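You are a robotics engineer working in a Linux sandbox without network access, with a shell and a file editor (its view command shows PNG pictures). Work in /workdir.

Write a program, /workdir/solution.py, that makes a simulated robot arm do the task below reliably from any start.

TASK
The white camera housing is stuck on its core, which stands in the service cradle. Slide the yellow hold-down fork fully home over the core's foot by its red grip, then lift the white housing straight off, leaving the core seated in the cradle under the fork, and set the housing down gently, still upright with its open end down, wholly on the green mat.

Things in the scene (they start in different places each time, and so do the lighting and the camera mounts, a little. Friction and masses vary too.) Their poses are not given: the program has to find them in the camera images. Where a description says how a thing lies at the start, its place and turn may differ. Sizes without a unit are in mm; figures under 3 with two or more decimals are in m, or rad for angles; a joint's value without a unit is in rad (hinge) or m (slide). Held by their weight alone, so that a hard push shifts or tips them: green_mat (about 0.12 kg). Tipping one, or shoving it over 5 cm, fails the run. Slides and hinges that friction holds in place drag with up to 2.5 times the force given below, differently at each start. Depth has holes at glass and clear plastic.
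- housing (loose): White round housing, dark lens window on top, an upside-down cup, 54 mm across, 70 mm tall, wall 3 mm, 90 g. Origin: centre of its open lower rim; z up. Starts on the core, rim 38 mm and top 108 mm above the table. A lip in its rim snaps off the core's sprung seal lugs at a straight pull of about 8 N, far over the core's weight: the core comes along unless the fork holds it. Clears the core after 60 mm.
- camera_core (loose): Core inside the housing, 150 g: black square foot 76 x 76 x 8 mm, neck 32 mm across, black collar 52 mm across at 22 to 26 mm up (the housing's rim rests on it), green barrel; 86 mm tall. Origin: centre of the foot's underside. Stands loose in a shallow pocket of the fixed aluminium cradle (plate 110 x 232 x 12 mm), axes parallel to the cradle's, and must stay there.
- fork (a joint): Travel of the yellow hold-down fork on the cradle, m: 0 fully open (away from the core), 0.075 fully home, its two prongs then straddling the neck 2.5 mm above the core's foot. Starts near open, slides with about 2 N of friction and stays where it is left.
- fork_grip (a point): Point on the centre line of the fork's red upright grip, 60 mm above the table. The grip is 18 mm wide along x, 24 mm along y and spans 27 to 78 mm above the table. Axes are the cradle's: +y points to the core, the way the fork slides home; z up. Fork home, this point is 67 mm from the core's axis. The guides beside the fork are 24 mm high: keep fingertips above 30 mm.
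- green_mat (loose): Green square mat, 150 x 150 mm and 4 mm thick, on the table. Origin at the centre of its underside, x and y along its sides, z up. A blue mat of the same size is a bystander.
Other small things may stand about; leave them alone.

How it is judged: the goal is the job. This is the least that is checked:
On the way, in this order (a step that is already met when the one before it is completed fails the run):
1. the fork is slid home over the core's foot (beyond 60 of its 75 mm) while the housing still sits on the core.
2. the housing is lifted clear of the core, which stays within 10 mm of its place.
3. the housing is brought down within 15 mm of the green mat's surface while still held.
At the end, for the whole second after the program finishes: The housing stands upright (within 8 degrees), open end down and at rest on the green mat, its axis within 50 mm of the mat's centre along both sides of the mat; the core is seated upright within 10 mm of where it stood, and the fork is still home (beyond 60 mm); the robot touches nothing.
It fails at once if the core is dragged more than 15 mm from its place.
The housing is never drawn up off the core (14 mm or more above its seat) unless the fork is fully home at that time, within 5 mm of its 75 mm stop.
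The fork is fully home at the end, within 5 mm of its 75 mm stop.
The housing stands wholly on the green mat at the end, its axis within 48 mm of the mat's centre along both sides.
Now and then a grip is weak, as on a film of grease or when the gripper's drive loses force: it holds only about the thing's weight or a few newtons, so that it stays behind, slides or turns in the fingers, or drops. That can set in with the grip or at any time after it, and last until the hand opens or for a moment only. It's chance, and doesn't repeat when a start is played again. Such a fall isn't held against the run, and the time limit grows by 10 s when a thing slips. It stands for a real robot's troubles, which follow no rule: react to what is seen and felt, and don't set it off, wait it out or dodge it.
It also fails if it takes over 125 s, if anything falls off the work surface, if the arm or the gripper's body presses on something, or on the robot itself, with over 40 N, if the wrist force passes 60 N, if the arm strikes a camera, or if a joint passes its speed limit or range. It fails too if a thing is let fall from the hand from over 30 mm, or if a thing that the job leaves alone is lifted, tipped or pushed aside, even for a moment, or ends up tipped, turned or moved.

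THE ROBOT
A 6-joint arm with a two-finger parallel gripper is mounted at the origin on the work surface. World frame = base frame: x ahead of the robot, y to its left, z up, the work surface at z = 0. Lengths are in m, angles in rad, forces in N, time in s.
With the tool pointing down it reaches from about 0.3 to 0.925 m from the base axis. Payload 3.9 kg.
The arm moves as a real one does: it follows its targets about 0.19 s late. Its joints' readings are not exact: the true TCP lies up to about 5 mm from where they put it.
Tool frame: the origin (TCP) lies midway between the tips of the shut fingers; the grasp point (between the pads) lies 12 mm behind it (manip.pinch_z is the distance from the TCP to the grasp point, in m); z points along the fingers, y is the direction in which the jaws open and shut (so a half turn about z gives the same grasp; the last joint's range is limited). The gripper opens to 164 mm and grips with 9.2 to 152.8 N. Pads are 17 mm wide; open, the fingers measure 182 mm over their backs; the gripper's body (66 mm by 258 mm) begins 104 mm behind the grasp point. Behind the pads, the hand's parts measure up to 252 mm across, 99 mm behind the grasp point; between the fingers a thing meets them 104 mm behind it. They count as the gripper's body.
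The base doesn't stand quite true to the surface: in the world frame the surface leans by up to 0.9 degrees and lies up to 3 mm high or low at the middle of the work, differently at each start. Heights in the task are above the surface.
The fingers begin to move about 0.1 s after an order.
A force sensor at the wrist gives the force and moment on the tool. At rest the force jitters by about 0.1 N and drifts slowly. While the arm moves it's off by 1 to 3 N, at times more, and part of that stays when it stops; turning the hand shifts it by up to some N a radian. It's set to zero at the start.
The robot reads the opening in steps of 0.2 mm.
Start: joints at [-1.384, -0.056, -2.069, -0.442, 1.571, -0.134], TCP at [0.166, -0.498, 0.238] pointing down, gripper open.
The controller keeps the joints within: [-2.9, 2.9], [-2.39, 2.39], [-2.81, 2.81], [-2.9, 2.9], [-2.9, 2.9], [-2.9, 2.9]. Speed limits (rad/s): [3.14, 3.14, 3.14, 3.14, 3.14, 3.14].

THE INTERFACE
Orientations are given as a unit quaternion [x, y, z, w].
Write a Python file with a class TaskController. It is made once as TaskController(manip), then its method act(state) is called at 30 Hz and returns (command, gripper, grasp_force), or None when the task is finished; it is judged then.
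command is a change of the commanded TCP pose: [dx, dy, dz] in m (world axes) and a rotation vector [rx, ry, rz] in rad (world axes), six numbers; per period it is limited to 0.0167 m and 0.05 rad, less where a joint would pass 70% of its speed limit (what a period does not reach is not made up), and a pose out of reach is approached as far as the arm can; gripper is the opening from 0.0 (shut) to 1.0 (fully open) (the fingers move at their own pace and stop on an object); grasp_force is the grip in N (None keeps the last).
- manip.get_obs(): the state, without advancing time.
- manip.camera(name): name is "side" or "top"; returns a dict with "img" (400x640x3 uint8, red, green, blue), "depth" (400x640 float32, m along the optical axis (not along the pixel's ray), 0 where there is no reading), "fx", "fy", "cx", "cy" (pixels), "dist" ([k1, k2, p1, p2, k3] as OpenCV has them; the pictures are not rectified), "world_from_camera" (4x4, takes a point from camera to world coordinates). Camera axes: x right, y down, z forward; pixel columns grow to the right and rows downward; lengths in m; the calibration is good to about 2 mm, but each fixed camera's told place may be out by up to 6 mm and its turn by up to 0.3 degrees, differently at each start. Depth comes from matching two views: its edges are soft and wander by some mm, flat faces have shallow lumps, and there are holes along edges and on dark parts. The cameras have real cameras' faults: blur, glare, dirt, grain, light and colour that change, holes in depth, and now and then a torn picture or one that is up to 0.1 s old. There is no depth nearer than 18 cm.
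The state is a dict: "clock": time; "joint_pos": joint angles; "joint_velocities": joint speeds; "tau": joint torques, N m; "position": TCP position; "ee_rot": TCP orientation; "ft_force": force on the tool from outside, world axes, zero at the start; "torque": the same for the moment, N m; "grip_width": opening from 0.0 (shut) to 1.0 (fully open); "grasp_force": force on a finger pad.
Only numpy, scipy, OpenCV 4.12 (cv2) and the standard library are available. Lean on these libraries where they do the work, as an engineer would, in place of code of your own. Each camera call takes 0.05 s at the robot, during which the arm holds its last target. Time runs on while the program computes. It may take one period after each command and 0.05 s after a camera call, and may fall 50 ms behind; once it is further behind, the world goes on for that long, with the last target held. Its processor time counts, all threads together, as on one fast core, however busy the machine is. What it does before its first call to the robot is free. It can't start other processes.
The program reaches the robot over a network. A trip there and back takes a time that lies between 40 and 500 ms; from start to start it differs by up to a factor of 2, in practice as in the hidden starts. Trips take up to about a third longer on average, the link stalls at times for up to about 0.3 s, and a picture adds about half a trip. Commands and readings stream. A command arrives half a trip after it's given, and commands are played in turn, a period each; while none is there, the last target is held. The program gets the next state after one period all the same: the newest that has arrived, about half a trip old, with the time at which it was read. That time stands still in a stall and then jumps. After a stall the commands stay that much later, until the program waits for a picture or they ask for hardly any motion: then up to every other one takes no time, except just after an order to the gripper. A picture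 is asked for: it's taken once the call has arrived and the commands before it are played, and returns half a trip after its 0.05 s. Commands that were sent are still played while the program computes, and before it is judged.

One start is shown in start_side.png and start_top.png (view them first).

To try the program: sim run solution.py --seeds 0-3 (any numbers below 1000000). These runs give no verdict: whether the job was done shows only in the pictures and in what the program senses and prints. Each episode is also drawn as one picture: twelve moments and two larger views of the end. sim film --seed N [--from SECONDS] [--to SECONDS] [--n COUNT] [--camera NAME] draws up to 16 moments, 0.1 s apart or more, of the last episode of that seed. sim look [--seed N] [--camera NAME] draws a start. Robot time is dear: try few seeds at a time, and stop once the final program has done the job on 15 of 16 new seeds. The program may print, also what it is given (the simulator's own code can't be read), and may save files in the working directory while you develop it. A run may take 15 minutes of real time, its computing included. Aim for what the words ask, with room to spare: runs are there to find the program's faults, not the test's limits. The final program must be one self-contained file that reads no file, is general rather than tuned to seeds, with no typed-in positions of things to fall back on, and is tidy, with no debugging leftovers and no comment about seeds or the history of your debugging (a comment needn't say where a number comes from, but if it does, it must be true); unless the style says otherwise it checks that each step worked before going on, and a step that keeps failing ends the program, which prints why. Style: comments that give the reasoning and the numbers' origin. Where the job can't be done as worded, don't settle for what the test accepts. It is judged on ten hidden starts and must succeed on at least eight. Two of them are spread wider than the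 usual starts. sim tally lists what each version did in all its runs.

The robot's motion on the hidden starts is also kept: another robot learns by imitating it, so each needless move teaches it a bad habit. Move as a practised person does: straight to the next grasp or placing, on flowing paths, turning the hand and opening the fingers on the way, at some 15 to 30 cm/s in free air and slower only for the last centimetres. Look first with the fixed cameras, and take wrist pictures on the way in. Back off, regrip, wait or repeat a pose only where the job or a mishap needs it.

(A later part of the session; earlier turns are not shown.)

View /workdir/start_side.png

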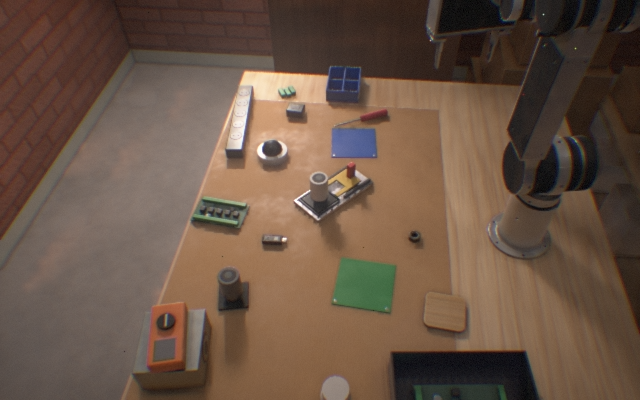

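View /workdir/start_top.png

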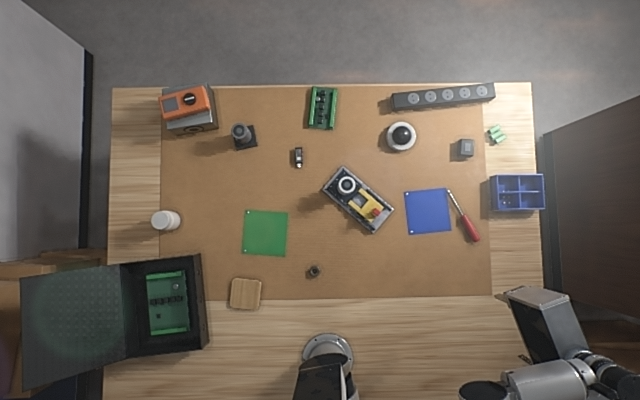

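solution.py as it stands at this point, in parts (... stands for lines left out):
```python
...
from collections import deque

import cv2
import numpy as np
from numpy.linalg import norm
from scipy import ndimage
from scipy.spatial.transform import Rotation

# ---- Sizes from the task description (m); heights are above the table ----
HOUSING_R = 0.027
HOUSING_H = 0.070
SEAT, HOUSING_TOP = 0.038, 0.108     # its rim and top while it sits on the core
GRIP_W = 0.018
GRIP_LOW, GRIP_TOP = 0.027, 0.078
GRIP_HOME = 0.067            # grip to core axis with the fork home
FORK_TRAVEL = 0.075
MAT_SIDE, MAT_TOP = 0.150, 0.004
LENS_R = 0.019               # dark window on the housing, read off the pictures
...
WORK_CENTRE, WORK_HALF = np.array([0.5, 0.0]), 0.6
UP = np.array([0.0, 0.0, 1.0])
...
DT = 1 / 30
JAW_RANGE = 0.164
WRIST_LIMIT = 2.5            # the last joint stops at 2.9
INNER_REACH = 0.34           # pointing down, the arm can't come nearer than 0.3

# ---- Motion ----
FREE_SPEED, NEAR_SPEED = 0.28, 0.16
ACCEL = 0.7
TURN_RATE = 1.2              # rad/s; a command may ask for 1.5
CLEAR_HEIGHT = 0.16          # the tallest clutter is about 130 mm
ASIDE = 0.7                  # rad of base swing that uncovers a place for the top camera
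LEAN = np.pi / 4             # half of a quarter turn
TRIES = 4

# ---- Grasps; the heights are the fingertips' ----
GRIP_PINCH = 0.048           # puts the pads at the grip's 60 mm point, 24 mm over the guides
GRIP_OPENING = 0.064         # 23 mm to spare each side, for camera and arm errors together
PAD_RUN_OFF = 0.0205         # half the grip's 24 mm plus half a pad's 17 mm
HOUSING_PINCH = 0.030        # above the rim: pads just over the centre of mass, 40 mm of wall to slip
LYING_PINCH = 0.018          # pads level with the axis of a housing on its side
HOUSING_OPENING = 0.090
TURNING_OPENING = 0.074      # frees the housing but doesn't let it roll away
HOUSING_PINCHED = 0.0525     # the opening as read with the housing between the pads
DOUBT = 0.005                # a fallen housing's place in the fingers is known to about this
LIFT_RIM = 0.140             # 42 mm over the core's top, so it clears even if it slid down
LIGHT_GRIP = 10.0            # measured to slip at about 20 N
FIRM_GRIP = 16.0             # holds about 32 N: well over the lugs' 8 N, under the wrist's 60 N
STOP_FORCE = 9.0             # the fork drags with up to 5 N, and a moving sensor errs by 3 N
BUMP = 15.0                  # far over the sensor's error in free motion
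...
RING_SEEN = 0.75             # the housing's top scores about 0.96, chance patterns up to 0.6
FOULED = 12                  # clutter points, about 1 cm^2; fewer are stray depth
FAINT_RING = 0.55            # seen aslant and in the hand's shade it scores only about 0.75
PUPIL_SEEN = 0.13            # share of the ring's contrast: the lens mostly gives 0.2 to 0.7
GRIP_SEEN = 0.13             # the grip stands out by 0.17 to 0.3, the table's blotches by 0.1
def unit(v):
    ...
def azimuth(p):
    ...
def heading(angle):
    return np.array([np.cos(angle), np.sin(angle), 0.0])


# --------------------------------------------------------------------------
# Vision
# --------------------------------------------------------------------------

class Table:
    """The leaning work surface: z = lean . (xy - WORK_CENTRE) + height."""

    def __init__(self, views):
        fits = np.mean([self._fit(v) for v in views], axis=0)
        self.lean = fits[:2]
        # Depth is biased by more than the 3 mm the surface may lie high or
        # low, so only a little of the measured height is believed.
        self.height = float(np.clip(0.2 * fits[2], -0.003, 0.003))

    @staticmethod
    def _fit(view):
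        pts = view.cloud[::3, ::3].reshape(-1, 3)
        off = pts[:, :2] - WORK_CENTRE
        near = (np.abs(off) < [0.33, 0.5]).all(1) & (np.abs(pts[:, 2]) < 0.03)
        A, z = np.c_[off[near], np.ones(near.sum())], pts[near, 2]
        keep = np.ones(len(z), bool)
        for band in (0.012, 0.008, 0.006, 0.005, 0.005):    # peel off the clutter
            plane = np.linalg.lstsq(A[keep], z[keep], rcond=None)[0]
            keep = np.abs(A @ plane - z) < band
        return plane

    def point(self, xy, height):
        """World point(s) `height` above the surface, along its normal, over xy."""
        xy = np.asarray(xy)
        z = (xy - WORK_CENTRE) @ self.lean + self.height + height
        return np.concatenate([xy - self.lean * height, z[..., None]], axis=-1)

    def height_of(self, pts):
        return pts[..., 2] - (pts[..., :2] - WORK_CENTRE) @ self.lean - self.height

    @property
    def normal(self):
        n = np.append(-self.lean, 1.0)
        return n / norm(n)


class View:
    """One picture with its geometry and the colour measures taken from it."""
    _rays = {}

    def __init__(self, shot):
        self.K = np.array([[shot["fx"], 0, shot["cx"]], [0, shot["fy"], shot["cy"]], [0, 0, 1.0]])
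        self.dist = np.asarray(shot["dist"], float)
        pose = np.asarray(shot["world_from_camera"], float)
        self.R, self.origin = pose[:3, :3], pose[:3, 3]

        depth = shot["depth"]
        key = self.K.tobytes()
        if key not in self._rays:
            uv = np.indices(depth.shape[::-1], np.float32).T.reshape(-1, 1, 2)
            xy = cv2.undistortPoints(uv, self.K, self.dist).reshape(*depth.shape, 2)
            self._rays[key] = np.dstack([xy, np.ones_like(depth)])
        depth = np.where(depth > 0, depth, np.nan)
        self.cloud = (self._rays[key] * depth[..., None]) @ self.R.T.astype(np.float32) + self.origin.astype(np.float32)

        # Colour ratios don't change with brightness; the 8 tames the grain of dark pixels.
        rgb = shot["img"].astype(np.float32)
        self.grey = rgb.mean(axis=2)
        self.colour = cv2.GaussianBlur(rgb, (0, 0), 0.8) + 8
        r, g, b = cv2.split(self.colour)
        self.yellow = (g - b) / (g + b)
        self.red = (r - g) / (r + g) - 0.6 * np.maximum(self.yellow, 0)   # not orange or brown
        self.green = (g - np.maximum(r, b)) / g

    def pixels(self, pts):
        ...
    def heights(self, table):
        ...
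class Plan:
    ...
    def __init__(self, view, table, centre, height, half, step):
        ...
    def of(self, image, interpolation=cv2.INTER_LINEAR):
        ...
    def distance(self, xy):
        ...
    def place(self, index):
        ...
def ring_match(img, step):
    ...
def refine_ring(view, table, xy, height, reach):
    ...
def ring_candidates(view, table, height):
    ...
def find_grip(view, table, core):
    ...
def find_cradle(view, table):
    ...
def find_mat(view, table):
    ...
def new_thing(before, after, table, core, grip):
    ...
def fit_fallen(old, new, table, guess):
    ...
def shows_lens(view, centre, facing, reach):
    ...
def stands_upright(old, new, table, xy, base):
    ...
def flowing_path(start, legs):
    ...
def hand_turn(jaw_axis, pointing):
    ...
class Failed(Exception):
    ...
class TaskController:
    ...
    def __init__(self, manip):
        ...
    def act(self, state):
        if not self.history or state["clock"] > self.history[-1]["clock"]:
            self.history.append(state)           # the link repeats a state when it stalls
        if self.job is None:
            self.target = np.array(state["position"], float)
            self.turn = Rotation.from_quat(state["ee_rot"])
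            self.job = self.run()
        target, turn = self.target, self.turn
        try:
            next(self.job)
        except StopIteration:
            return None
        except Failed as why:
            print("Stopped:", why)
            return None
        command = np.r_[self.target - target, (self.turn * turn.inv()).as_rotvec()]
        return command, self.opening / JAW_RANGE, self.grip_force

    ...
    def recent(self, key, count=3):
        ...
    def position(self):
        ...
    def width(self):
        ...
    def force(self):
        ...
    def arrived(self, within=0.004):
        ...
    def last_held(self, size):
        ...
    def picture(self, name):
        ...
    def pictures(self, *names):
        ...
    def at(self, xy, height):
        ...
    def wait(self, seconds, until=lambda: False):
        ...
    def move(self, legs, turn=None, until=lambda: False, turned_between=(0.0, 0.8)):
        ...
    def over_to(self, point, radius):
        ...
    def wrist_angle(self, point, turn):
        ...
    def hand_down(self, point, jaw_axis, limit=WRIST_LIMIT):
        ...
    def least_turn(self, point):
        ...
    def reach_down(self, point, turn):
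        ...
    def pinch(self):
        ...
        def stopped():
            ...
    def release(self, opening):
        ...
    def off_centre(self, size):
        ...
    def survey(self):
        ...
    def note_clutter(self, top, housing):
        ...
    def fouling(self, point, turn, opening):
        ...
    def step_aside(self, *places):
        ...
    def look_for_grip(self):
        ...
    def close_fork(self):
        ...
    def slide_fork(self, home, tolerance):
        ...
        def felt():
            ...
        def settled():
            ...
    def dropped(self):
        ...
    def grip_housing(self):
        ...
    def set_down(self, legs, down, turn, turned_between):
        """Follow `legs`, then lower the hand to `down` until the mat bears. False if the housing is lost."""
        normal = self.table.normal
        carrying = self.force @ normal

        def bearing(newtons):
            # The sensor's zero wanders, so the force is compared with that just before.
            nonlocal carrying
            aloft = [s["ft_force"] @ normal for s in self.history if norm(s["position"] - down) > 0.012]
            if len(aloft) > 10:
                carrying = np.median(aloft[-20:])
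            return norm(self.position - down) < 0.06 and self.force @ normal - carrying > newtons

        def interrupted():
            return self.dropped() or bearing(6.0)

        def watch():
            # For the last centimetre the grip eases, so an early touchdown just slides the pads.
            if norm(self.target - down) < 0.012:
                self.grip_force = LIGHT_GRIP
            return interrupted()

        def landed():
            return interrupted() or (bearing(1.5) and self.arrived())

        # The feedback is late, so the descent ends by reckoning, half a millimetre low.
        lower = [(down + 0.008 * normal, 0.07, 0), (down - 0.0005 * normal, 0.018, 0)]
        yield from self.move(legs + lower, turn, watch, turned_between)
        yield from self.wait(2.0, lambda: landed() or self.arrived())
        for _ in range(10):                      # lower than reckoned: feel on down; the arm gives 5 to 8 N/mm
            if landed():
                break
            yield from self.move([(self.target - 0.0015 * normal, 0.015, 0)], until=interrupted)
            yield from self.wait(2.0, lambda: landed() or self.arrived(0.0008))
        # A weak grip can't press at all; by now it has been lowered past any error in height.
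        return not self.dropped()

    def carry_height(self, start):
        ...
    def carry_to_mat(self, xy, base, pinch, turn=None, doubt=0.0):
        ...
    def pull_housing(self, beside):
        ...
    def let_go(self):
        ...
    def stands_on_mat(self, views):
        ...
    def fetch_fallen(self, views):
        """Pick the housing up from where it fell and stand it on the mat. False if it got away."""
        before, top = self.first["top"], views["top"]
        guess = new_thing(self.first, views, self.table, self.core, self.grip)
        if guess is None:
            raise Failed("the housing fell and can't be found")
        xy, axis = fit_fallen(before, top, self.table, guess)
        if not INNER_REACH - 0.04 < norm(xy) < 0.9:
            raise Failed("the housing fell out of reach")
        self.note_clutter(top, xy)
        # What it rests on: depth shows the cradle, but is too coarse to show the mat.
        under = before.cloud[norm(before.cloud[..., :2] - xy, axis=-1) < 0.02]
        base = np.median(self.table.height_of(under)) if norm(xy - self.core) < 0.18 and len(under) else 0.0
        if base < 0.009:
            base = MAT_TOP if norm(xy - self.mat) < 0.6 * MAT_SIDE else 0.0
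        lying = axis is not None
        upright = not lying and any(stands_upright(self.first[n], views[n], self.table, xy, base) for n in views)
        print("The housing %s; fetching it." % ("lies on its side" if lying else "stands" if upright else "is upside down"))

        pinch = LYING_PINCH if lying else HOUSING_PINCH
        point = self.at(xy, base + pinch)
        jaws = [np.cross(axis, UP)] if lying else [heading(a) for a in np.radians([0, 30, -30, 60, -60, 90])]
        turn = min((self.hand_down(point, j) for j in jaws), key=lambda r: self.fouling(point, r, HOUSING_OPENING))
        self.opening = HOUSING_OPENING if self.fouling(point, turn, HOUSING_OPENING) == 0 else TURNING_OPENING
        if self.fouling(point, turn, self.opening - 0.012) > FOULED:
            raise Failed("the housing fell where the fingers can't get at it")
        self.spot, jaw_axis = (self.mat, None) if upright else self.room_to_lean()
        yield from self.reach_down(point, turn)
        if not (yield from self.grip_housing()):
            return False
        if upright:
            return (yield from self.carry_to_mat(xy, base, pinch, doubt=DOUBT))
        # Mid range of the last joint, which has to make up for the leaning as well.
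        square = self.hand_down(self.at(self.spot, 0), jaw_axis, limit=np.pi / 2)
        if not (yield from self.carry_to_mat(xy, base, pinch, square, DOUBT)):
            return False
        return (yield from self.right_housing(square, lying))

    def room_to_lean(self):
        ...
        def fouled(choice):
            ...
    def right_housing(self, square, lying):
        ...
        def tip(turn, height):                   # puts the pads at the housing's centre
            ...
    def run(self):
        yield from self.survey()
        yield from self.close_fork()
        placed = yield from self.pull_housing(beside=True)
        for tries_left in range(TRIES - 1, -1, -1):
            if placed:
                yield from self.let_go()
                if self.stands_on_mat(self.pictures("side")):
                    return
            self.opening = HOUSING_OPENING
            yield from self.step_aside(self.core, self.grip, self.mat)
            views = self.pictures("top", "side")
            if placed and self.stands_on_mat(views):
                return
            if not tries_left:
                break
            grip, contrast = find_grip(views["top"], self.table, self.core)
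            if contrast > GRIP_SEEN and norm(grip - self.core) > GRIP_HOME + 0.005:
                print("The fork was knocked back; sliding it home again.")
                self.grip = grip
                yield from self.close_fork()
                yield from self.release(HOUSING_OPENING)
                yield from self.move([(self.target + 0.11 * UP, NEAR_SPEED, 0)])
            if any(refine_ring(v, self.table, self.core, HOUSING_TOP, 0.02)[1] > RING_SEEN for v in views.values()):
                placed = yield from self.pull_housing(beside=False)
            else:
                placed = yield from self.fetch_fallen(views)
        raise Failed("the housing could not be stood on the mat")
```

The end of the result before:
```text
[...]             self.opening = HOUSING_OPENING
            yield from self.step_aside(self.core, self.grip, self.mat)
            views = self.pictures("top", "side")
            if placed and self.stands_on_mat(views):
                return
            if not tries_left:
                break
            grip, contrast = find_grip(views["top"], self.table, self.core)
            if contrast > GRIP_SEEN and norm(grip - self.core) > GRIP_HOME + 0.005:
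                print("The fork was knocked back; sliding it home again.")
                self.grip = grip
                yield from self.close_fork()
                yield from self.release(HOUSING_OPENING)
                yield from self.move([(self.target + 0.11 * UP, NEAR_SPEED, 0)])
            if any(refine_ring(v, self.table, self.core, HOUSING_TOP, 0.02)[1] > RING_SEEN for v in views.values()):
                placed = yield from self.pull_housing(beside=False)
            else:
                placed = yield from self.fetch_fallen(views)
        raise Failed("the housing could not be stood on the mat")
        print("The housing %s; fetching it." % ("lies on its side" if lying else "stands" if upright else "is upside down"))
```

```bash
cd /workdir; python3 - <<'E'
s=open('solution.py').read()
def rep(a,b,n=1):
    global s
    assert s.count(a)==n,(s.count(a),a);s=s.replace(a,b)
rep('''            return interrupted() or (bearing(1.5) and self.arrived())
''','''            # Judged at rest, where the sensor is quiet; pressing holds the arm short of its target.
            return self.dropped() or (bearing(1.5) and self.arrived(0.008))
''')
rep('''        for _ in range(10):                      # lower than reckoned: feel on down; the arm gives 5 to 8 N/mm
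            if landed():
                break
''','''        # If it hasn't touched yet, feel on down in steps worth some 10 N to the stiff arm.
        while not landed() and (self.target - down) @ normal > -0.015:
''')
rep("0.0015 * normal, 0.015, 0)], until=interrupted)","0.0015 * normal, 0.015, 0)])")
rep('''        def interrupted():
            return self.dropped() or bearing(6.0)

''','')
rep("            return interrupted()\n","            return self.dropped() or bearing(6.0)\n")
rep("self.yellow = (g - b) / (g + b)","yellow = (g - b) / (g + b)")
rep("np.maximum(self.yellow, 0)   #","np.maximum(yellow, 0)   #")
rep("the tallest clutter is about","the tallest clutter near the work is about")
rep('''        print("The housing %s; fetching it." % ("lies on its side" if lying else "stands" if upright else "is upside down"))
''','''        posture = "on its side" if lying else "upright" if upright else "upside down"
        print("The housing is %s where it fell; fetching it." % posture)
''')
rep('''        self.cloud = (self._rays[key] * depth[..., None]) @ self.R.T.astype(np.float32) + self.origin.astype(np.float32)
''','''        in_camera = self._rays[key] * depth[..., None]
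        self.cloud = in_camera @ self.R.T.astype(np.float32) + self.origin.astype(np.float32)
''')
rep("    _rays = {}\n","    _rays = {}                   # per camera, each pixel's ray; slow to work out and always the same\n")
rep('''# ---- Sizes from the task description (m); heights are above the table ----''','''# ---- Sizes (m), from the task description unless noted; heights are above the table ----''')
rep('''        if self.job is None:
''','''        if self.job is None:
''')
rep('''                if self.stands_on_mat(self.pictures("side")):
                    return
''','''                if self.stands_on_mat(self.pictures("side")):
                    break
''')
rep('''            if placed and self.stands_on_mat(views):
                return
            if not tries_left:
                break
''','''            if placed and self.stands_on_mat(views):
                break
            if not tries_left:
                raise Failed("the housing could not be stood on the mat")
''')
rep('''        raise Failed("the housing could not be stood on the mat")
''' if False else '''fetch_fallen(views)
        raise Failed("the housing could not be stood on the mat")
''','''fetch_fallen(views)
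        print("Done: the fork was felt at its stop and the housing is seen upright on the mat.")
''')
open('solution.py','w').write(s)
E
sed -n 312,345p solution.py | head -5; sed -n '/^def flowing_path/,/def slide_fork/p' solution.py; sim run solution.py --seeds 500-507
```

```text
        flat = new.origin + rays * (centre[2] - new.origin[2]) / rays[:, 2:] - centre
        cells = (flat[:, 1::-1] / plan.step + 28) * 16       # as (column, row) with 4 fraction bits
        shape = cv2.fillConvexPoly(np.zeros((57, 57), np.uint8), cv2.convexHull(cells.astype(np.int32)), 1, shift=4)
        _, score, _, (j, i) = cv2.minMaxLoc(cv2.matchTemplate(change, shape.astype(np.float32), cv2.TM_CCOEFF_NORMED))
        if score > best[0]:
def flowing_path(start, legs):
    """One point per period along `legs` = [(end, top speed, corner radius), ...].

    Corners are cut by parabolas; the speed keeps to each leg's limit and to
    ACCEL both along the path and across it.
    """
    corners = [start] + [np.asarray(leg[0], float) for leg in legs]
    pts, caps = [start], [0.0]
    for i, (_, speed, radius) in enumerate(legs, 1):
        corner = entry = leave = corners[i]
        if radius and i < len(legs):
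            back, ahead = corners[i - 1] - corner, corners[i + 1] - corner
            entry = corner + back * min(radius / max(norm(back), 1e-9), 0.5)
            leave = corner + ahead * min(radius / max(norm(ahead), 1e-9), 0.5)
        line = np.linspace(pts[-1], entry, int(norm(entry - pts[-1]) / 0.0005) + 3)[1:]
        u = np.linspace(0, 1, 60)[1:, None]
        bend = (1 - u) ** 2 * entry + 2 * u * (1 - u) * corner + u ** 2 * leave
        pts += [*line, *bend]
        caps += [speed] * (len(line) + len(bend))
    pts, caps = np.array(pts), np.array(caps)
    keep = np.r_[True, norm(np.diff(pts, axis=0), axis=1) > 1e-7]
    pts, v = pts[keep], caps[keep]
    if len(pts) < 3:
        return corners[-1][None]
    ds = norm(np.diff(pts, axis=0), axis=1)
    tangent = np.diff(pts, axis=0) / ds[:, None]
    curvature = norm(np.diff(tangent, axis=0), axis=1) / ((ds[1:] + ds[:-1]) / 2)
    v[1:-1] = np.minimum(v[1:-1], np.sqrt(ACCEL / np.maximum(curvature, 1e-6)))
    v[-1] = 0
    room = 2 * ACCEL * np.r_[0, np.cumsum(ds)]
    v2 = np.minimum.accumulate(v ** 2 - room) + room                      # speeding up
    v2 = np.minimum.accumulate((v2 + room)[::-1])[::-1] - room            # slowing down
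    v = np.sqrt(np.maximum(v2, 0))
    t = np.r_[0, np.cumsum(2 * ds / (v[1:] + v[:-1]))]
    ticks = np.arange(DT, t[-1] + DT, DT)
    return np.stack([np.interp(ticks, t, axis) for axis in pts.T], axis=1)


def hand_turn(jaw_axis, pointing):
    x = unit(np.cross(jaw_axis, pointing))
    return Rotation.from_matrix(np.c_[x, np.cross(pointing, x), pointing])


# --------------------------------------------------------------------------
# The job
# --------------------------------------------------------------------------

class Failed(Exception):
    """A step that could not be made to work."""


class TaskController:
    """The job is a generator that sets the targets and yields once per period."""

    def __init__(self, manip):
        self.manip = manip
        self.job = None
        self.history = deque(maxlen=30)
        self.opening, self.grip_force = JAW_RANGE, LIGHT_GRIP
        self.shift = np.zeros(3)     # from the cameras' world to the arm's readings

    def act(self, state):
        if not self.history or state["clock"] > self.history[-1]["clock"]:
            self.history.append(state)           # the link repeats a state when it stalls
        if self.job is None:
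            self.target = np.array(state["position"], float)
            self.turn = Rotation.from_quat(state["ee_rot"])
            self.job = self.run()
        target, turn = self.target, self.turn
        try:
            next(self.job)
        except StopIteration:
            return None
        except Failed as why:
            print("Stopped:", why)
            return None
        command = np.r_[self.target - target, (self.turn * turn.inv()).as_rotvec()]
        return command, self.opening / JAW_RANGE, self.grip_force

    # ---- Sensing ----

    def recent(self, key, count=3):
        return np.array([s[key] for s in list(self.history)[-count:]])

    @property
    def position(self):
        return self.history[-1]["position"]

    @property
    def width(self):
        return self.history[-1]["grip_width"] * JAW_RANGE

    @property
    def force(self):
        """Force on the tool; the median of three rejects the spikes of a moving arm."""
        return np.median(self.recent("ft_force"), axis=0)

    def arrived(self, within=0.004):
        """The readings, some 0.7 s behind the orders, show the arm at rest at its target."""
        return norm(self.position - self.target) < within and norm(np.ptp(self.recent("position", 4), axis=0)) < 0.0003

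    def last_held(self, size):
        """Where the hand was when the jaws were last as wide as `size`."""
        held = [s["position"] for s in self.history if s["grip_width"] * JAW_RANGE > size - 0.002]
        return held[-1] if held else self.position

    def picture(self, name):
        return View(self.manip.camera(name))

    def pictures(self, *names):
        return {name: self.picture(name) for name in names}

    def at(self, xy, height):
        """The arm's target for a place that the cameras measured."""
        return self.table.point(xy, height) + self.shift

    # ---- Moving ----

    def wait(self, seconds, until=lambda: False):
        for _ in range(round(seconds / DT)):
            if until():
                return True
            yield
        return until()

    def move(self, legs, turn=None, until=lambda: False, turned_between=(0.0, 0.8)):
        """Follow `legs`, turning over the given share of the way. True if `until` cut it short."""
        begin, end = turned_between
        path, first = flowing_path(self.target, legs), self.turn
        spin = np.zeros(3) if turn is None else (turn * first.inv()).as_rotvec()
        # A smoothstep peaks at 1.5 times its mean rate; a long turn slows the whole move.
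        needed = int(1.5 * norm(spin) / (TURN_RATE * DT) / (end - begin))
        if needed > len(path):
            where = np.linspace(0, len(path) - 1, needed)
            path = np.stack([np.interp(where, np.arange(len(path)), axis) for axis in path.T], axis=1)
        step = np.zeros(3)
        for i, point in enumerate(path, 1):
            if until():
                brake = int(norm(step) / (3 * ACCEL * DT * DT))
                for k in range(brake, 0, -1):
                    self.target = self.target + step * k / (brake + 1)
                    yield
                return True
            u = np.clip((i / len(path) - begin) / (end - begin), 0, 1)
            self.turn = Rotation.from_rotvec(spin * u * u * (3 - 2 * u)) * first
            step, self.target = point - self.target, point
            yield
        return False

    def over_to(self, point, radius):
        """Legs through free air to `point`, bowed outward if the base is in the way."""
        middle = (self.target + point) / 2
        legs = []
        if norm(middle[:2]) < INNER_REACH:
            middle[:2] = unit(middle[:2]) * (INNER_REACH + 0.05)
            legs.append((middle, FREE_SPEED, 0.2))
        return legs + [(point, FREE_SPEED, radius)]

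    def wrist_angle(self, point, turn):
        """Last joint with the hand down at `point`: it makes up for the base's swing."""
        state = self.history[-1]
        jaws = [r.as_matrix()[:, 1] for r in (Rotation.from_quat(state["ee_rot"]), turn)]
        yaw = (azimuth(jaws[1]) - azimuth(jaws[0]) + np.pi) % (2 * np.pi) - np.pi
        return state["joint_pos"][5] + azimuth(point) - azimuth(state["position"]) - yaw

    def hand_down(self, point, jaw_axis, limit=WRIST_LIMIT):
        """Hand square to the table with the jaws along the axis, by the shorter allowed turn."""
        turns = [hand_turn(s * jaw_axis, -self.table.normal) for s in (1, -1)]
        return min(turns, key=lambda r: (abs(self.wrist_angle(point, r)) > limit,
                                         (r * self.turn.inv()).magnitude()))

    def least_turn(self, point):
        """The hand as it is, turned only as far as the last joint needs at `point`."""
        angle = self.wrist_angle(point, self.turn)
        excess = angle - np.clip(angle, -WRIST_LIMIT, WRIST_LIMIT)
        return Rotation.from_rotvec(self.table.normal * excess) * self.turn

    def reach_down(self, point, turn):
        """Swing over the clutter and come down on `point` from above."""
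        above = point + self.table.normal * (CLEAR_HEIGHT - self.table.height_of(point))
        legs = self.over_to(above, 0.06) + [(point + 0.02 * self.table.normal, NEAR_SPEED, 0), (point, 0.08, 0)]
        if (yield from self.move(legs, turn, lambda: norm(self.force) > BUMP, turned_between=(0.0, 0.7))):
            yield from self.move([(self.position + 0.03 * UP, NEAR_SPEED, 0)])
            raise Failed("the hand ran into something on its way down")

    def pinch(self):
        """Shut the jaws lightly and wait until they are felt to have stopped."""
        yield from self.wait(0.1)                # the arm lags 0.19 s, the fingers only 0.1 s
        was, self.opening, self.grip_force = self.opening, 0.0, LIGHT_GRIP

        def stopped():
            widths = self.recent("grip_width") * JAW_RANGE
            return widths.max() < was - 0.004 and np.ptp(widths) < 0.0005 and self.arrived(0.006)

        yield from self.wait(3.0, stopped)

    def release(self, opening):
        self.opening = opening
        yield from self.wait(0.25)               # long enough for the pads to come free

    def off_centre(self, size):
        """From the target to the middle of a pinched fixed thing, along the jaws.

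        The jaws shut symmetrically, so off centre one pad lands first and they
        stay open by twice the offset; the side force tells which pad it is.
        """
        jaw = self.turn.as_matrix()[:, 1]
        gap = max(self.width - size, 0.0) / 2
        return jaw * ((self.position - self.target) @ jaw + np.sign(self.force @ jaw) * gap)

    # ---- Looking ----

    def survey(self):
        """Find the table, the cradle and the mat, trusting what both cameras see or one sees twice."""
        earlier = None
        for _ in range(TRIES):
            self.first = self.pictures("top", "side")
            top, side = self.first.values()
            self.table = Table([top, side])
            main, other = top, side
            found = find_cradle(top, self.table)
            if found is None:
                main, other = side, top
                found = find_cradle(side, self.table)
            mats = [m for m in (find_mat(v, self.table) for v in (main, other)) if m is not None]
            if found and mats:
                (self.core, self.grip), self.mat = found, mats[0]
                second, score = refine_ring(other, self.table, self.core, HOUSING_TOP, 0.025)
                differ = None
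                if score > RING_SEEN:
                    differ = second - self.core
                elif len(mats) == 2 and norm(mats[1] - mats[0]) < 0.025:     # glare on the lens
                    differ = mats[1] - mats[0]
                elif earlier is not None and norm(earlier - self.core) < 0.003:
                    differ = np.zeros(2)
                if differ is not None:
                    break
                earlier = self.core
            yield
        else:
            raise Failed("the cradle and the green mat were not both found")
        self.shift[:2] = differ / 2              # each camera's mounting has an error of its own
        self.along = unit(self.table.point(self.core, 0) - self.table.point(self.grip, 0))
        self.across = np.cross(self.along, self.table.normal)
        self.spot = self.mat                     # where on the mat the housing goes
        self.note_clutter(top, self.core)

    def note_clutter(self, top, housing):
        """Keep the points that stand clear of the depth noise, less the housing and the arm."""
        height = top.heights(self.table)
        arm = ndimage.maximum_filter(height > 0.25, 15)
        pts = top.cloud[(height > 0.022) & (height < CLEAR_HEIGHT) & ~arm]
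        self.clutter = pts[norm(pts[:, :2] - housing, axis=1) > 0.05]

    def fouling(self, point, turn, opening):
        """How many clutter points lie in the fingers or the hand's body, both 1 cm oversize."""
        local = (self.clutter + self.shift - point) @ turn.as_matrix()
        x, y, z = np.abs(local[:, 0]), np.abs(local[:, 1]), local[:, 2]
        fingers = (x < 0.018) & (y < opening / 2 + 0.019) & (z < 0)
        body = (x < 0.043) & (y < 0.139) & (z < -0.1)
        return int(np.sum(fingers | body))

    def step_aside(self, *places):
        """Swing the arm out from between the top camera and `places`."""
        angles = [azimuth(p) for p in places]
        angle = min((min(angles) - ASIDE, max(angles) + ASIDE), key=lambda a: abs(a - azimuth(self.target)))
        aside = 0.45 * heading(angle) + 0.3 * UP
        up = np.r_[self.target[:2], max(self.target[2], CLEAR_HEIGHT + 0.02)]
        yield from self.move([(up, NEAR_SPEED, 0.05)] + self.over_to(aside, 0), self.least_turn(aside))
        yield from self.wait(0.2)

    def look_for_grip(self):
        yield from self.step_aside(self.core, self.grip)
        grip, contrast = find_grip(self.picture("top"), self.table, self.core)
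        if contrast < GRIP_SEEN:
            raise Failed("the red grip can't be seen")
        self.grip = grip

    # ---- The fork ----

    def close_fork(self):
        """Slide the fork home until its stop is felt."""
        home = self.core - self.along[:2] * GRIP_HOME
        beside = False                           # the open fingers are already astride the slide
        for _ in range(TRIES):
            point = self.at(self.grip, GRIP_PINCH)
            self.opening = GRIP_OPENING
            if beside:
                yield from self.move([(point, NEAR_SPEED, 0)])
            else:
                yield from self.reach_down(point, self.hand_down(point, self.across))
            yield from self.pinch()
            outcome = "missed"
            if self.width > GRIP_W - 0.004:
                outcome = yield from self.slide_fork(home, 0.015 if beside else 0.010)
            if outcome == "home":
                self.grip = home
                return
            print("Fork %s; trying again." % outcome)
            yield from self.release(GRIP_OPENING)
            beside = outcome == "slipped"
            if not beside:
                yield from self.look_for_grip()
        raise Failed("the fork could not be slid home")

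    def slide_fork(self, home, tolerance):
seed 500: ran (16.06 s, 0.1 s of it while the program computed)
  peaks (forces smoothed over 0.04 s; joint_speed as a share of its limit): {'wrist_N': 27.07, 'joint_speed': 0.35}
  printed:
    Done: the fork was felt at its stop and the housing is seen upright on the mat.
seed 501: ran (16.39 s, 0.12 s of it while the program computed)
  peaks (forces smoothed over 0.04 s; joint_speed as a share of its limit): {'wrist_N': 25.59, 'joint_speed': 0.35}
  printed:
    Done: the fork was felt at its stop and the housing is seen upright on the mat.
seed 502: ran (17.3 s, 0.1 s of it while the program computed)
  peaks (forces smoothed over 0.04 s; joint_speed as a share of its limit): {'wrist_N': 26.86, 'joint_speed': 0.19}
  printed:
    Done: the fork was felt at its stop and the housing is seen upright on the mat.
seed 503: ran (16.98 s, 0.1 s of it while the program computed)
  peaks (forces smoothed over 0.04 s; joint_speed as a share of its limit): {'wrist_N': 24.86, 'joint_speed': 0.24}
  printed:
    Done: the fork was felt at its stop and the housing is seen upright on the mat.
seed 504: ran (18.03 s, 0.09 s of it while the program computed)
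  peaks (forces smoothed over 0.04 s; joint_speed as a share of its limit): {'wrist_N': 22.83, 'joint_speed': 0.26}
  printed:
    Done: the fork was felt at its stop and the housing is seen upright on the mat.
seed 505: ran (16.87 s, 0.1 s of it while the program computed)
  peaks (forces smoothed over 0.04 s; joint_speed as a share of its limit): {'wrist_N': 25.18, 'joint_speed': 0.29}
  printed:
    Done: the fork was felt at its stop and the housing is seen upright on the mat.
seed 506: ran (21.45 s, 0.1 s of it while the program computed)
  peaks (forces smoothed over 0.04 s; joint_speed as a share of its limit): {'wrist_N': 23.96, 'joint_speed': 0.21}
  printed:
    The housing slipped and stayed on the core; gripping it again.
    Done: the fork was felt at its stop and the housing is seen upright on the mat.
seed 507: ran (17.32 s, 0.12 s of it while the program computed)
  peaks (forces smoothed over 0.04 s; joint_speed as a share of its limit): {'wrist_N': 25.28, 'joint_speed': 0.24}
  printed:
    Done: the fork was felt at its stop and the housing is seen upright on the mat.
seed 500 drawn, picture: /workdir/pics/film_94_500.png
seed 501 drawn, picture: /workdir/pics/film_94_501.png
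seed 502 drawn, picture: /workdir/pics/film_94_502.png
seed 503 drawn, picture: /workdir/pics/film_94_503.png
seed 504 drawn, picture: /workdir/pics/film_94_504.png
seed 505 drawn, picture: /workdir/pics/film_94_505.png
seed 506 drawn, picture: /workdir/pics/film_94_506.png
seed 507 drawn, picture: /workdir/pics/film_94_507.png
8 run
```

```bash
cd /workdir; sim run solution.py --seeds 508-515 | grep -v drawn; python3 - <<'E'
import glob,cv2,numpy as np
R=[]
for s in range(500,516):
    im=cv2.imread(sorted(glob.glob('pics/film_*_%d.png'%s))[-1])[675:]
    c=np.hstack([im[110:330,110:490],im[60:420,720:1060][::1][:0].reshape(220,0,3) if 0 else cv2.resize(im[60:420,720:1060],(208,220),interpolation=cv2.INTER_AREA)])
    cv2.putText(c,str(s),(3,15),0,.6,(0,255,255),2);R.append(cv2.resize(c,None,fx=1.35,fy=1.35,interpolation=2))
for k,n in((0,'a'),(8,'b')):cv2.imwrite('pics/%s.png'%n,np.vstack([np.hstack(R[i:i+2]) for i in range(k,k+8,2)]))
E
```

View /workdir/pics/a.png

View /workdir/pics/b.png

```text
seed 508: ran (16.12 s, 0.12 s of it while the program computed)
  peaks (forces smoothed over 0.04 s; joint_speed as a share of its limit): {'wrist_N': 25.1, 'joint_speed': 0.26}
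  printed:
    Done: the fork was felt at its stop and the housing is seen upright on the mat.
seed 509: ran (20.87 s, 0.12 s of it while the program computed)
  peaks (forces smoothed over 0.04 s; joint_speed as a share of its limit): {'wrist_N': 24.46, 'joint_speed': 0.21}
  printed:
    The housing slipped and stayed on the core; gripping it again.
    Done: the fork was felt at its stop and the housing is seen upright on the mat.
seed 510: ran (17.13 s, 0.12 s of it while the program computed)
  peaks (forces smoothed over 0.04 s; joint_speed as a share of its limit): {'wrist_N': 25.35, 'joint_speed': 0.23}
  printed:
    Done: the fork was felt at its stop and the housing is seen upright on the mat.
seed 511: ran (17.32 s, 0.12 s of it while the program computed)
  peaks (forces smoothed over 0.04 s; joint_speed as a share of its limit): {'wrist_N': 25.23, 'joint_speed': 0.2}
  printed:
    Done: the fork was felt at its stop and the housing is seen upright on the mat.
seed 512: ran (17.15 s, 0.11 s of it while the program computed)
  peaks (forces smoothed over 0.04 s; joint_speed as a share of its limit): {'wrist_N': 26.4, 'joint_speed': 0.31}
  printed:
    Done: the fork was felt at its stop and the housing is seen upright on the mat.
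seed 513: ran (18.7 s, 0.09 s of it while the program computed)
  peaks (forces smoothed over 0.04 s; joint_speed as a share of its limit): {'wrist_N': 26.98, 'joint_speed': 0.19}
  printed:
    Done: the fork was felt at its stop and the housing is seen upright on the mat.
seed 514: ran (17.94 s, 0.11 s of it while the program computed)
  peaks (forces smoothed over 0.04 s; joint_speed as a share of its limit): {'wrist_N': 20.8, 'joint_speed': 0.27}
  printed:
    Done: the fork was felt at its stop and the housing is seen upright on the mat.
seed 515: ran (16.52 s, 0.09 s of it while the program computed)
  peaks (forces smoothed over 0.04 s; joint_speed as a share of its limit): {'wrist_N': 23.48, 'joint_speed': 0.19}
  printed:
    Done: the fork was felt at its stop and the housing is seen upright on the mat.
8 run
```

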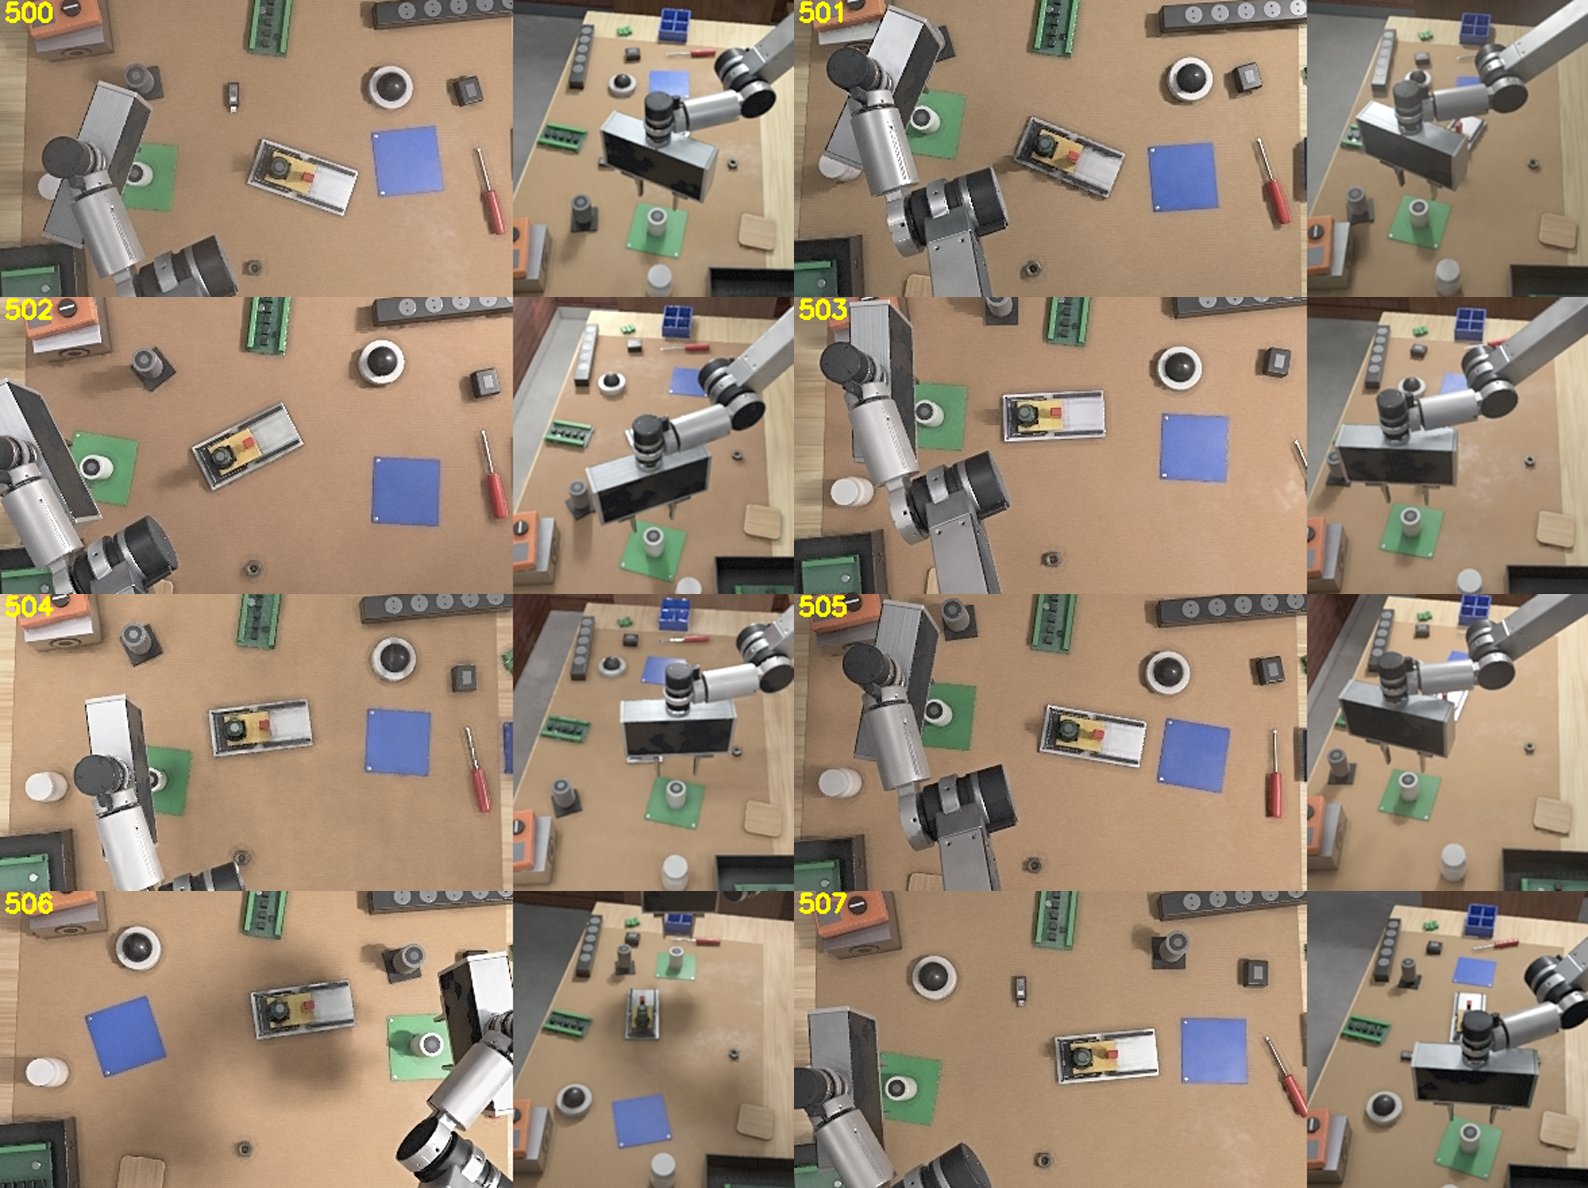

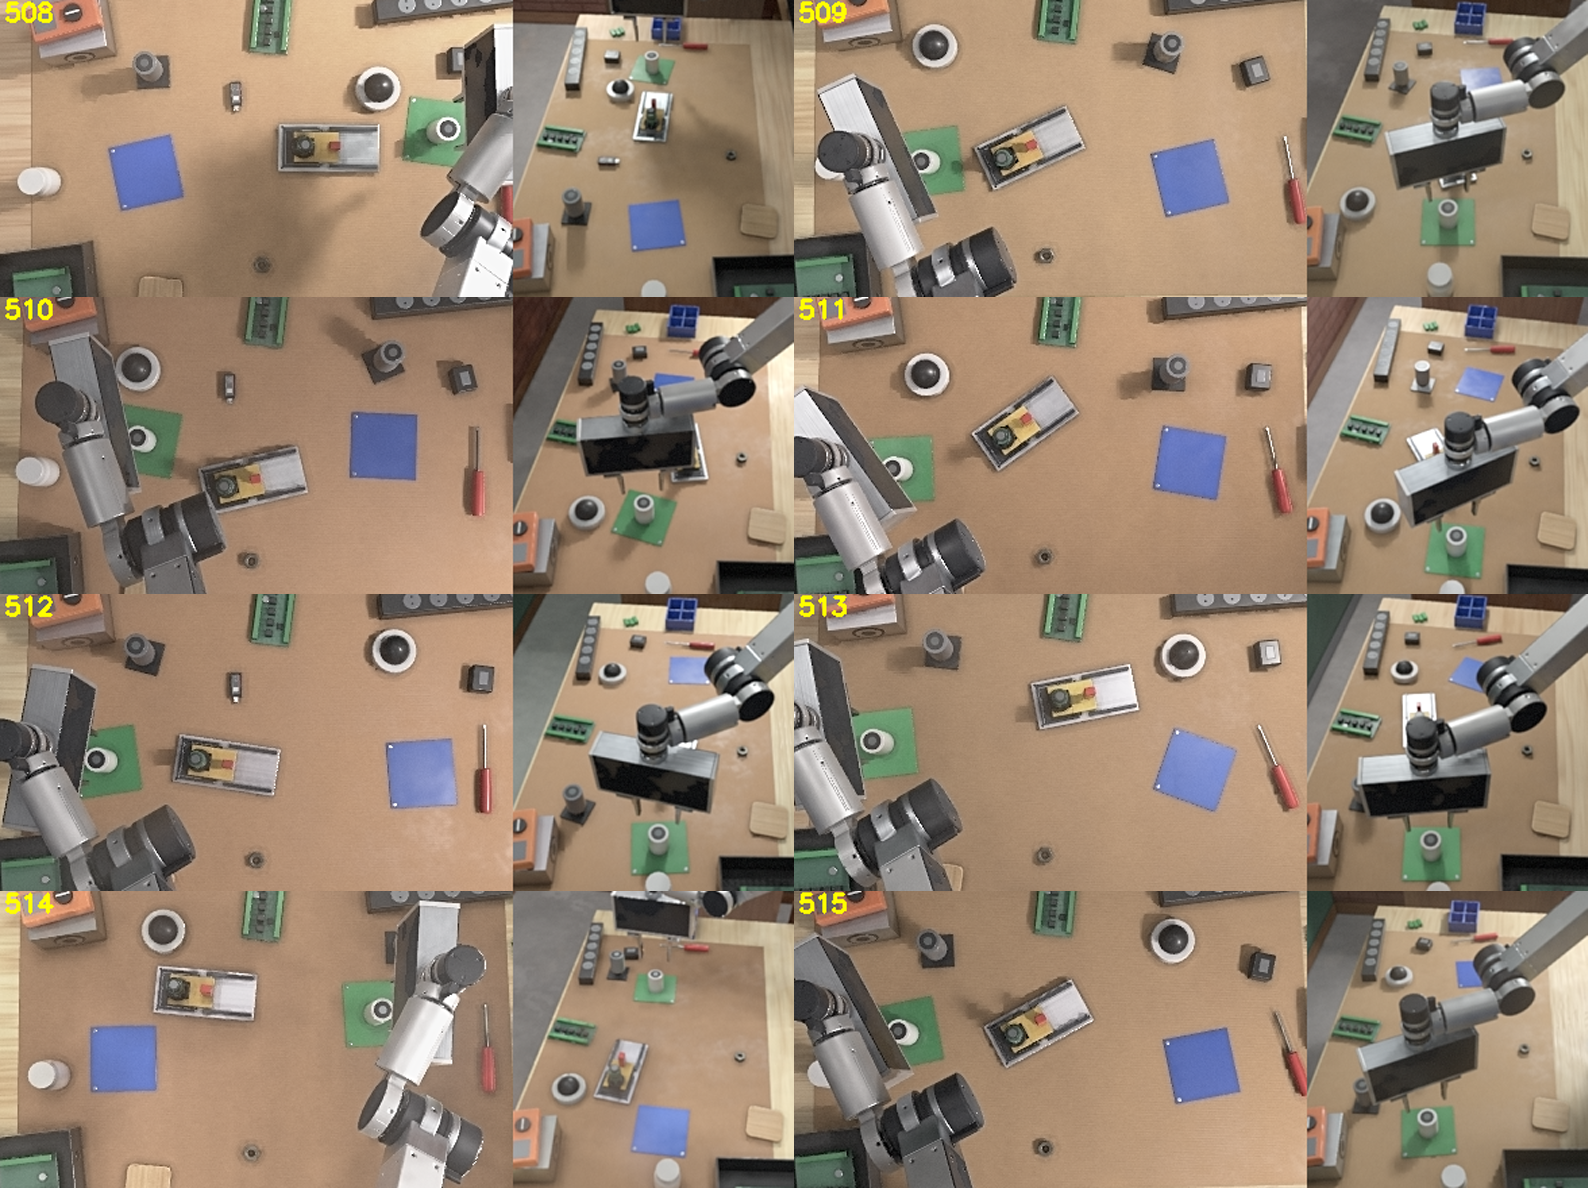

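```bash
cd /workdir; cat solution.py dbg_tail.py drop_tail.py > drop.py; sim run drop.py --seeds 10,13,16; python3 - <<'E'
import glob,cv2,numpy as np,os
cv2.imwrite('pics/a.png',np.vstack([cv2.imread(max(glob.glob('pics/film_*_%d.png'%s),key=os.path.getmtime))[675:] for s in(10,13,16)]))
E
sim tally | tail -30; grep -n -i -E "seed|debug|pickle|open\(" solution.py; awk 'length>120' solution.py
```

View /workdir/pics/a.png

```text
seed 10: ran (40.78 s, 0.15 s of it while the program computed)
  peaks (forces smoothed over 0.04 s; joint_speed as a share of its limit): {'wrist_N': 25.73, 'joint_speed': 0.38}
  printed:
    The housing is on its side where it fell; fetching it.
    Done: the fork was felt at its stop and the housing is seen upright on the mat.
    /workdir/data/r_1799217567123.pkl shift [ 6.1  1.6 -0. ] w [52.6] pics 6 q6 2.46 pull 6.0 land 11.6
seed 13: ran (38.94 s, 0.17 s of it while the program computed)
  peaks (forces smoothed over 0.04 s; joint_speed as a share of its limit): {'wrist_N': 21.43, 'joint_speed': 0.38}
  printed:
    The housing is on its side where it fell; fetching it.
    Done: the fork was felt at its stop and the housing is seen upright on the mat.
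    /workdir/data/r_1799217558633.pkl shift [-3.  -2.7 -0. ] w [52.6] pics 6 q6 2.45 pull 6.2 land 6.7
seed 16: ran (37.8 s, 0.15 s of it while the program computed)
  peaks (forces smoothed over 0.04 s; joint_speed as a share of its limit): {'wrist_N': 21.54, 'joint_speed': 0.38}
  printed:
    The housing is on its side where it fell; fetching it.
    Done: the fork was felt at its stop and the housing is seen upright on the mat.
    /workdir/data/r_1799217555299.pkl shift [ 4.9 -1.2 -0. ] w [52.6] pics 6 q6 2.50 pull 6.6 land 14.3
seed 10 drawn, picture: /workdir/pics/film_105_10.png
seed 13 drawn, picture: /workdir/pics/film_105_13.png
seed 16 drawn, picture: /workdir/pics/film_105_16.png
3 run
version 1, grab.py: 8 runs, on seeds 0-7; peak wrist force 0 N, highest fall 0 mm, largest shift of a thing to be left alone 0 mm
version 2, exp.py: 3 runs, on seeds 0-2; peak wrist force 30 N, highest fall 0 mm, largest shift of a thing to be left alone 2 mm
version 3, dbg.py: 6 runs, on seeds 3-8; peak wrist force 26 N, highest fall 0 mm, largest shift of a thing to be left alone 1 mm
version 4, drop.py: 8 runs, on seeds 10-17; peak wrist force 29 N, highest fall 98 mm, largest shift of a thing to be left alone 1 mm
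version 5, drop.py: 4 runs, on seeds 11-14; peak wrist force 29 N, highest fall 94 mm, largest shift of a thing to be left alone 1 mm
version 6, drop.py: 4 runs, on seeds 14-17; peak wrist force 29 N, highest fall 87 mm, largest shift of a thing to be left alone 1 mm
version 7, slip.py: 5 runs, on seeds 20-24; peak wrist force 26 N, highest fall 0 mm, largest shift of a thing to be left alone 1 mm
version 8, look.py: 40 runs, on seeds 100-139; peak wrist force 0 N, highest fall 0 mm, largest shift of a thing to be left alone 0 mm
version 9, dbg.py: 8 runs, on seeds 102,105,109,112-113,116,124,135; peak wrist force 32 N, highest fall 0 mm, largest shift of a thing to be left alone 2 mm
version 10, solution.py as it stands: 16 runs, on seeds 500-515; peak wrist force 27 N, highest fall 0 mm, largest shift of a thing to be left alone 2 mm
version 11, drop.py: 3 runs, on seeds 10,13,16; peak wrist force 26 N, highest fall 98 mm, largest shift of a thing to be left alone 1 mm
```

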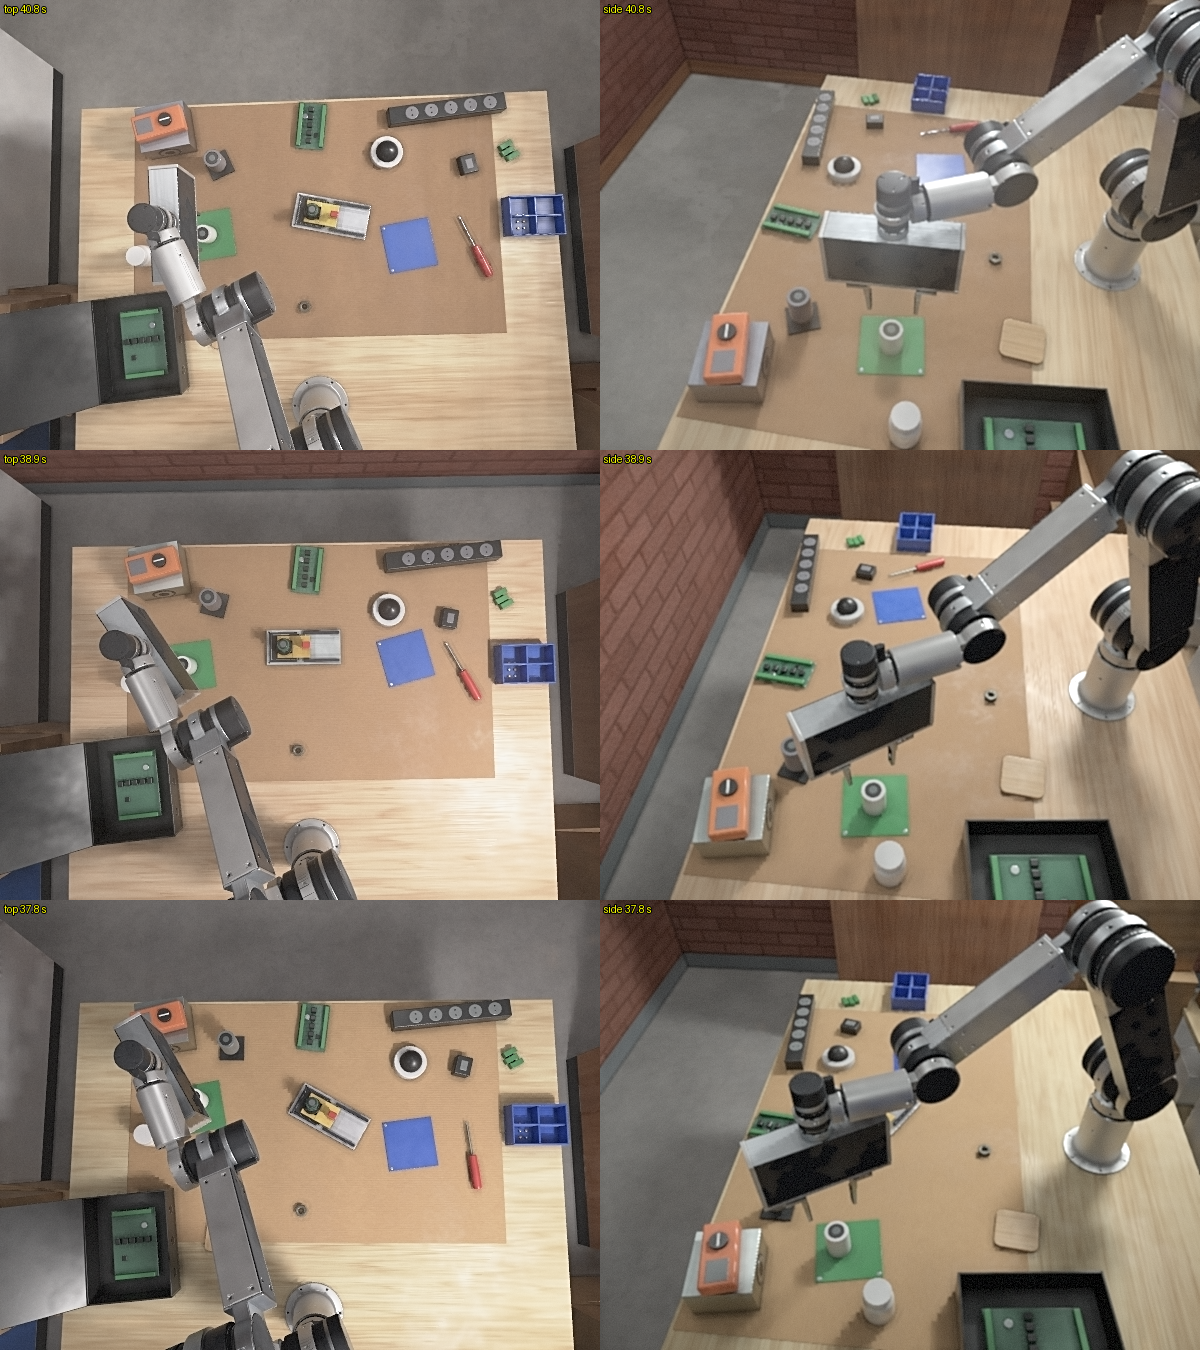

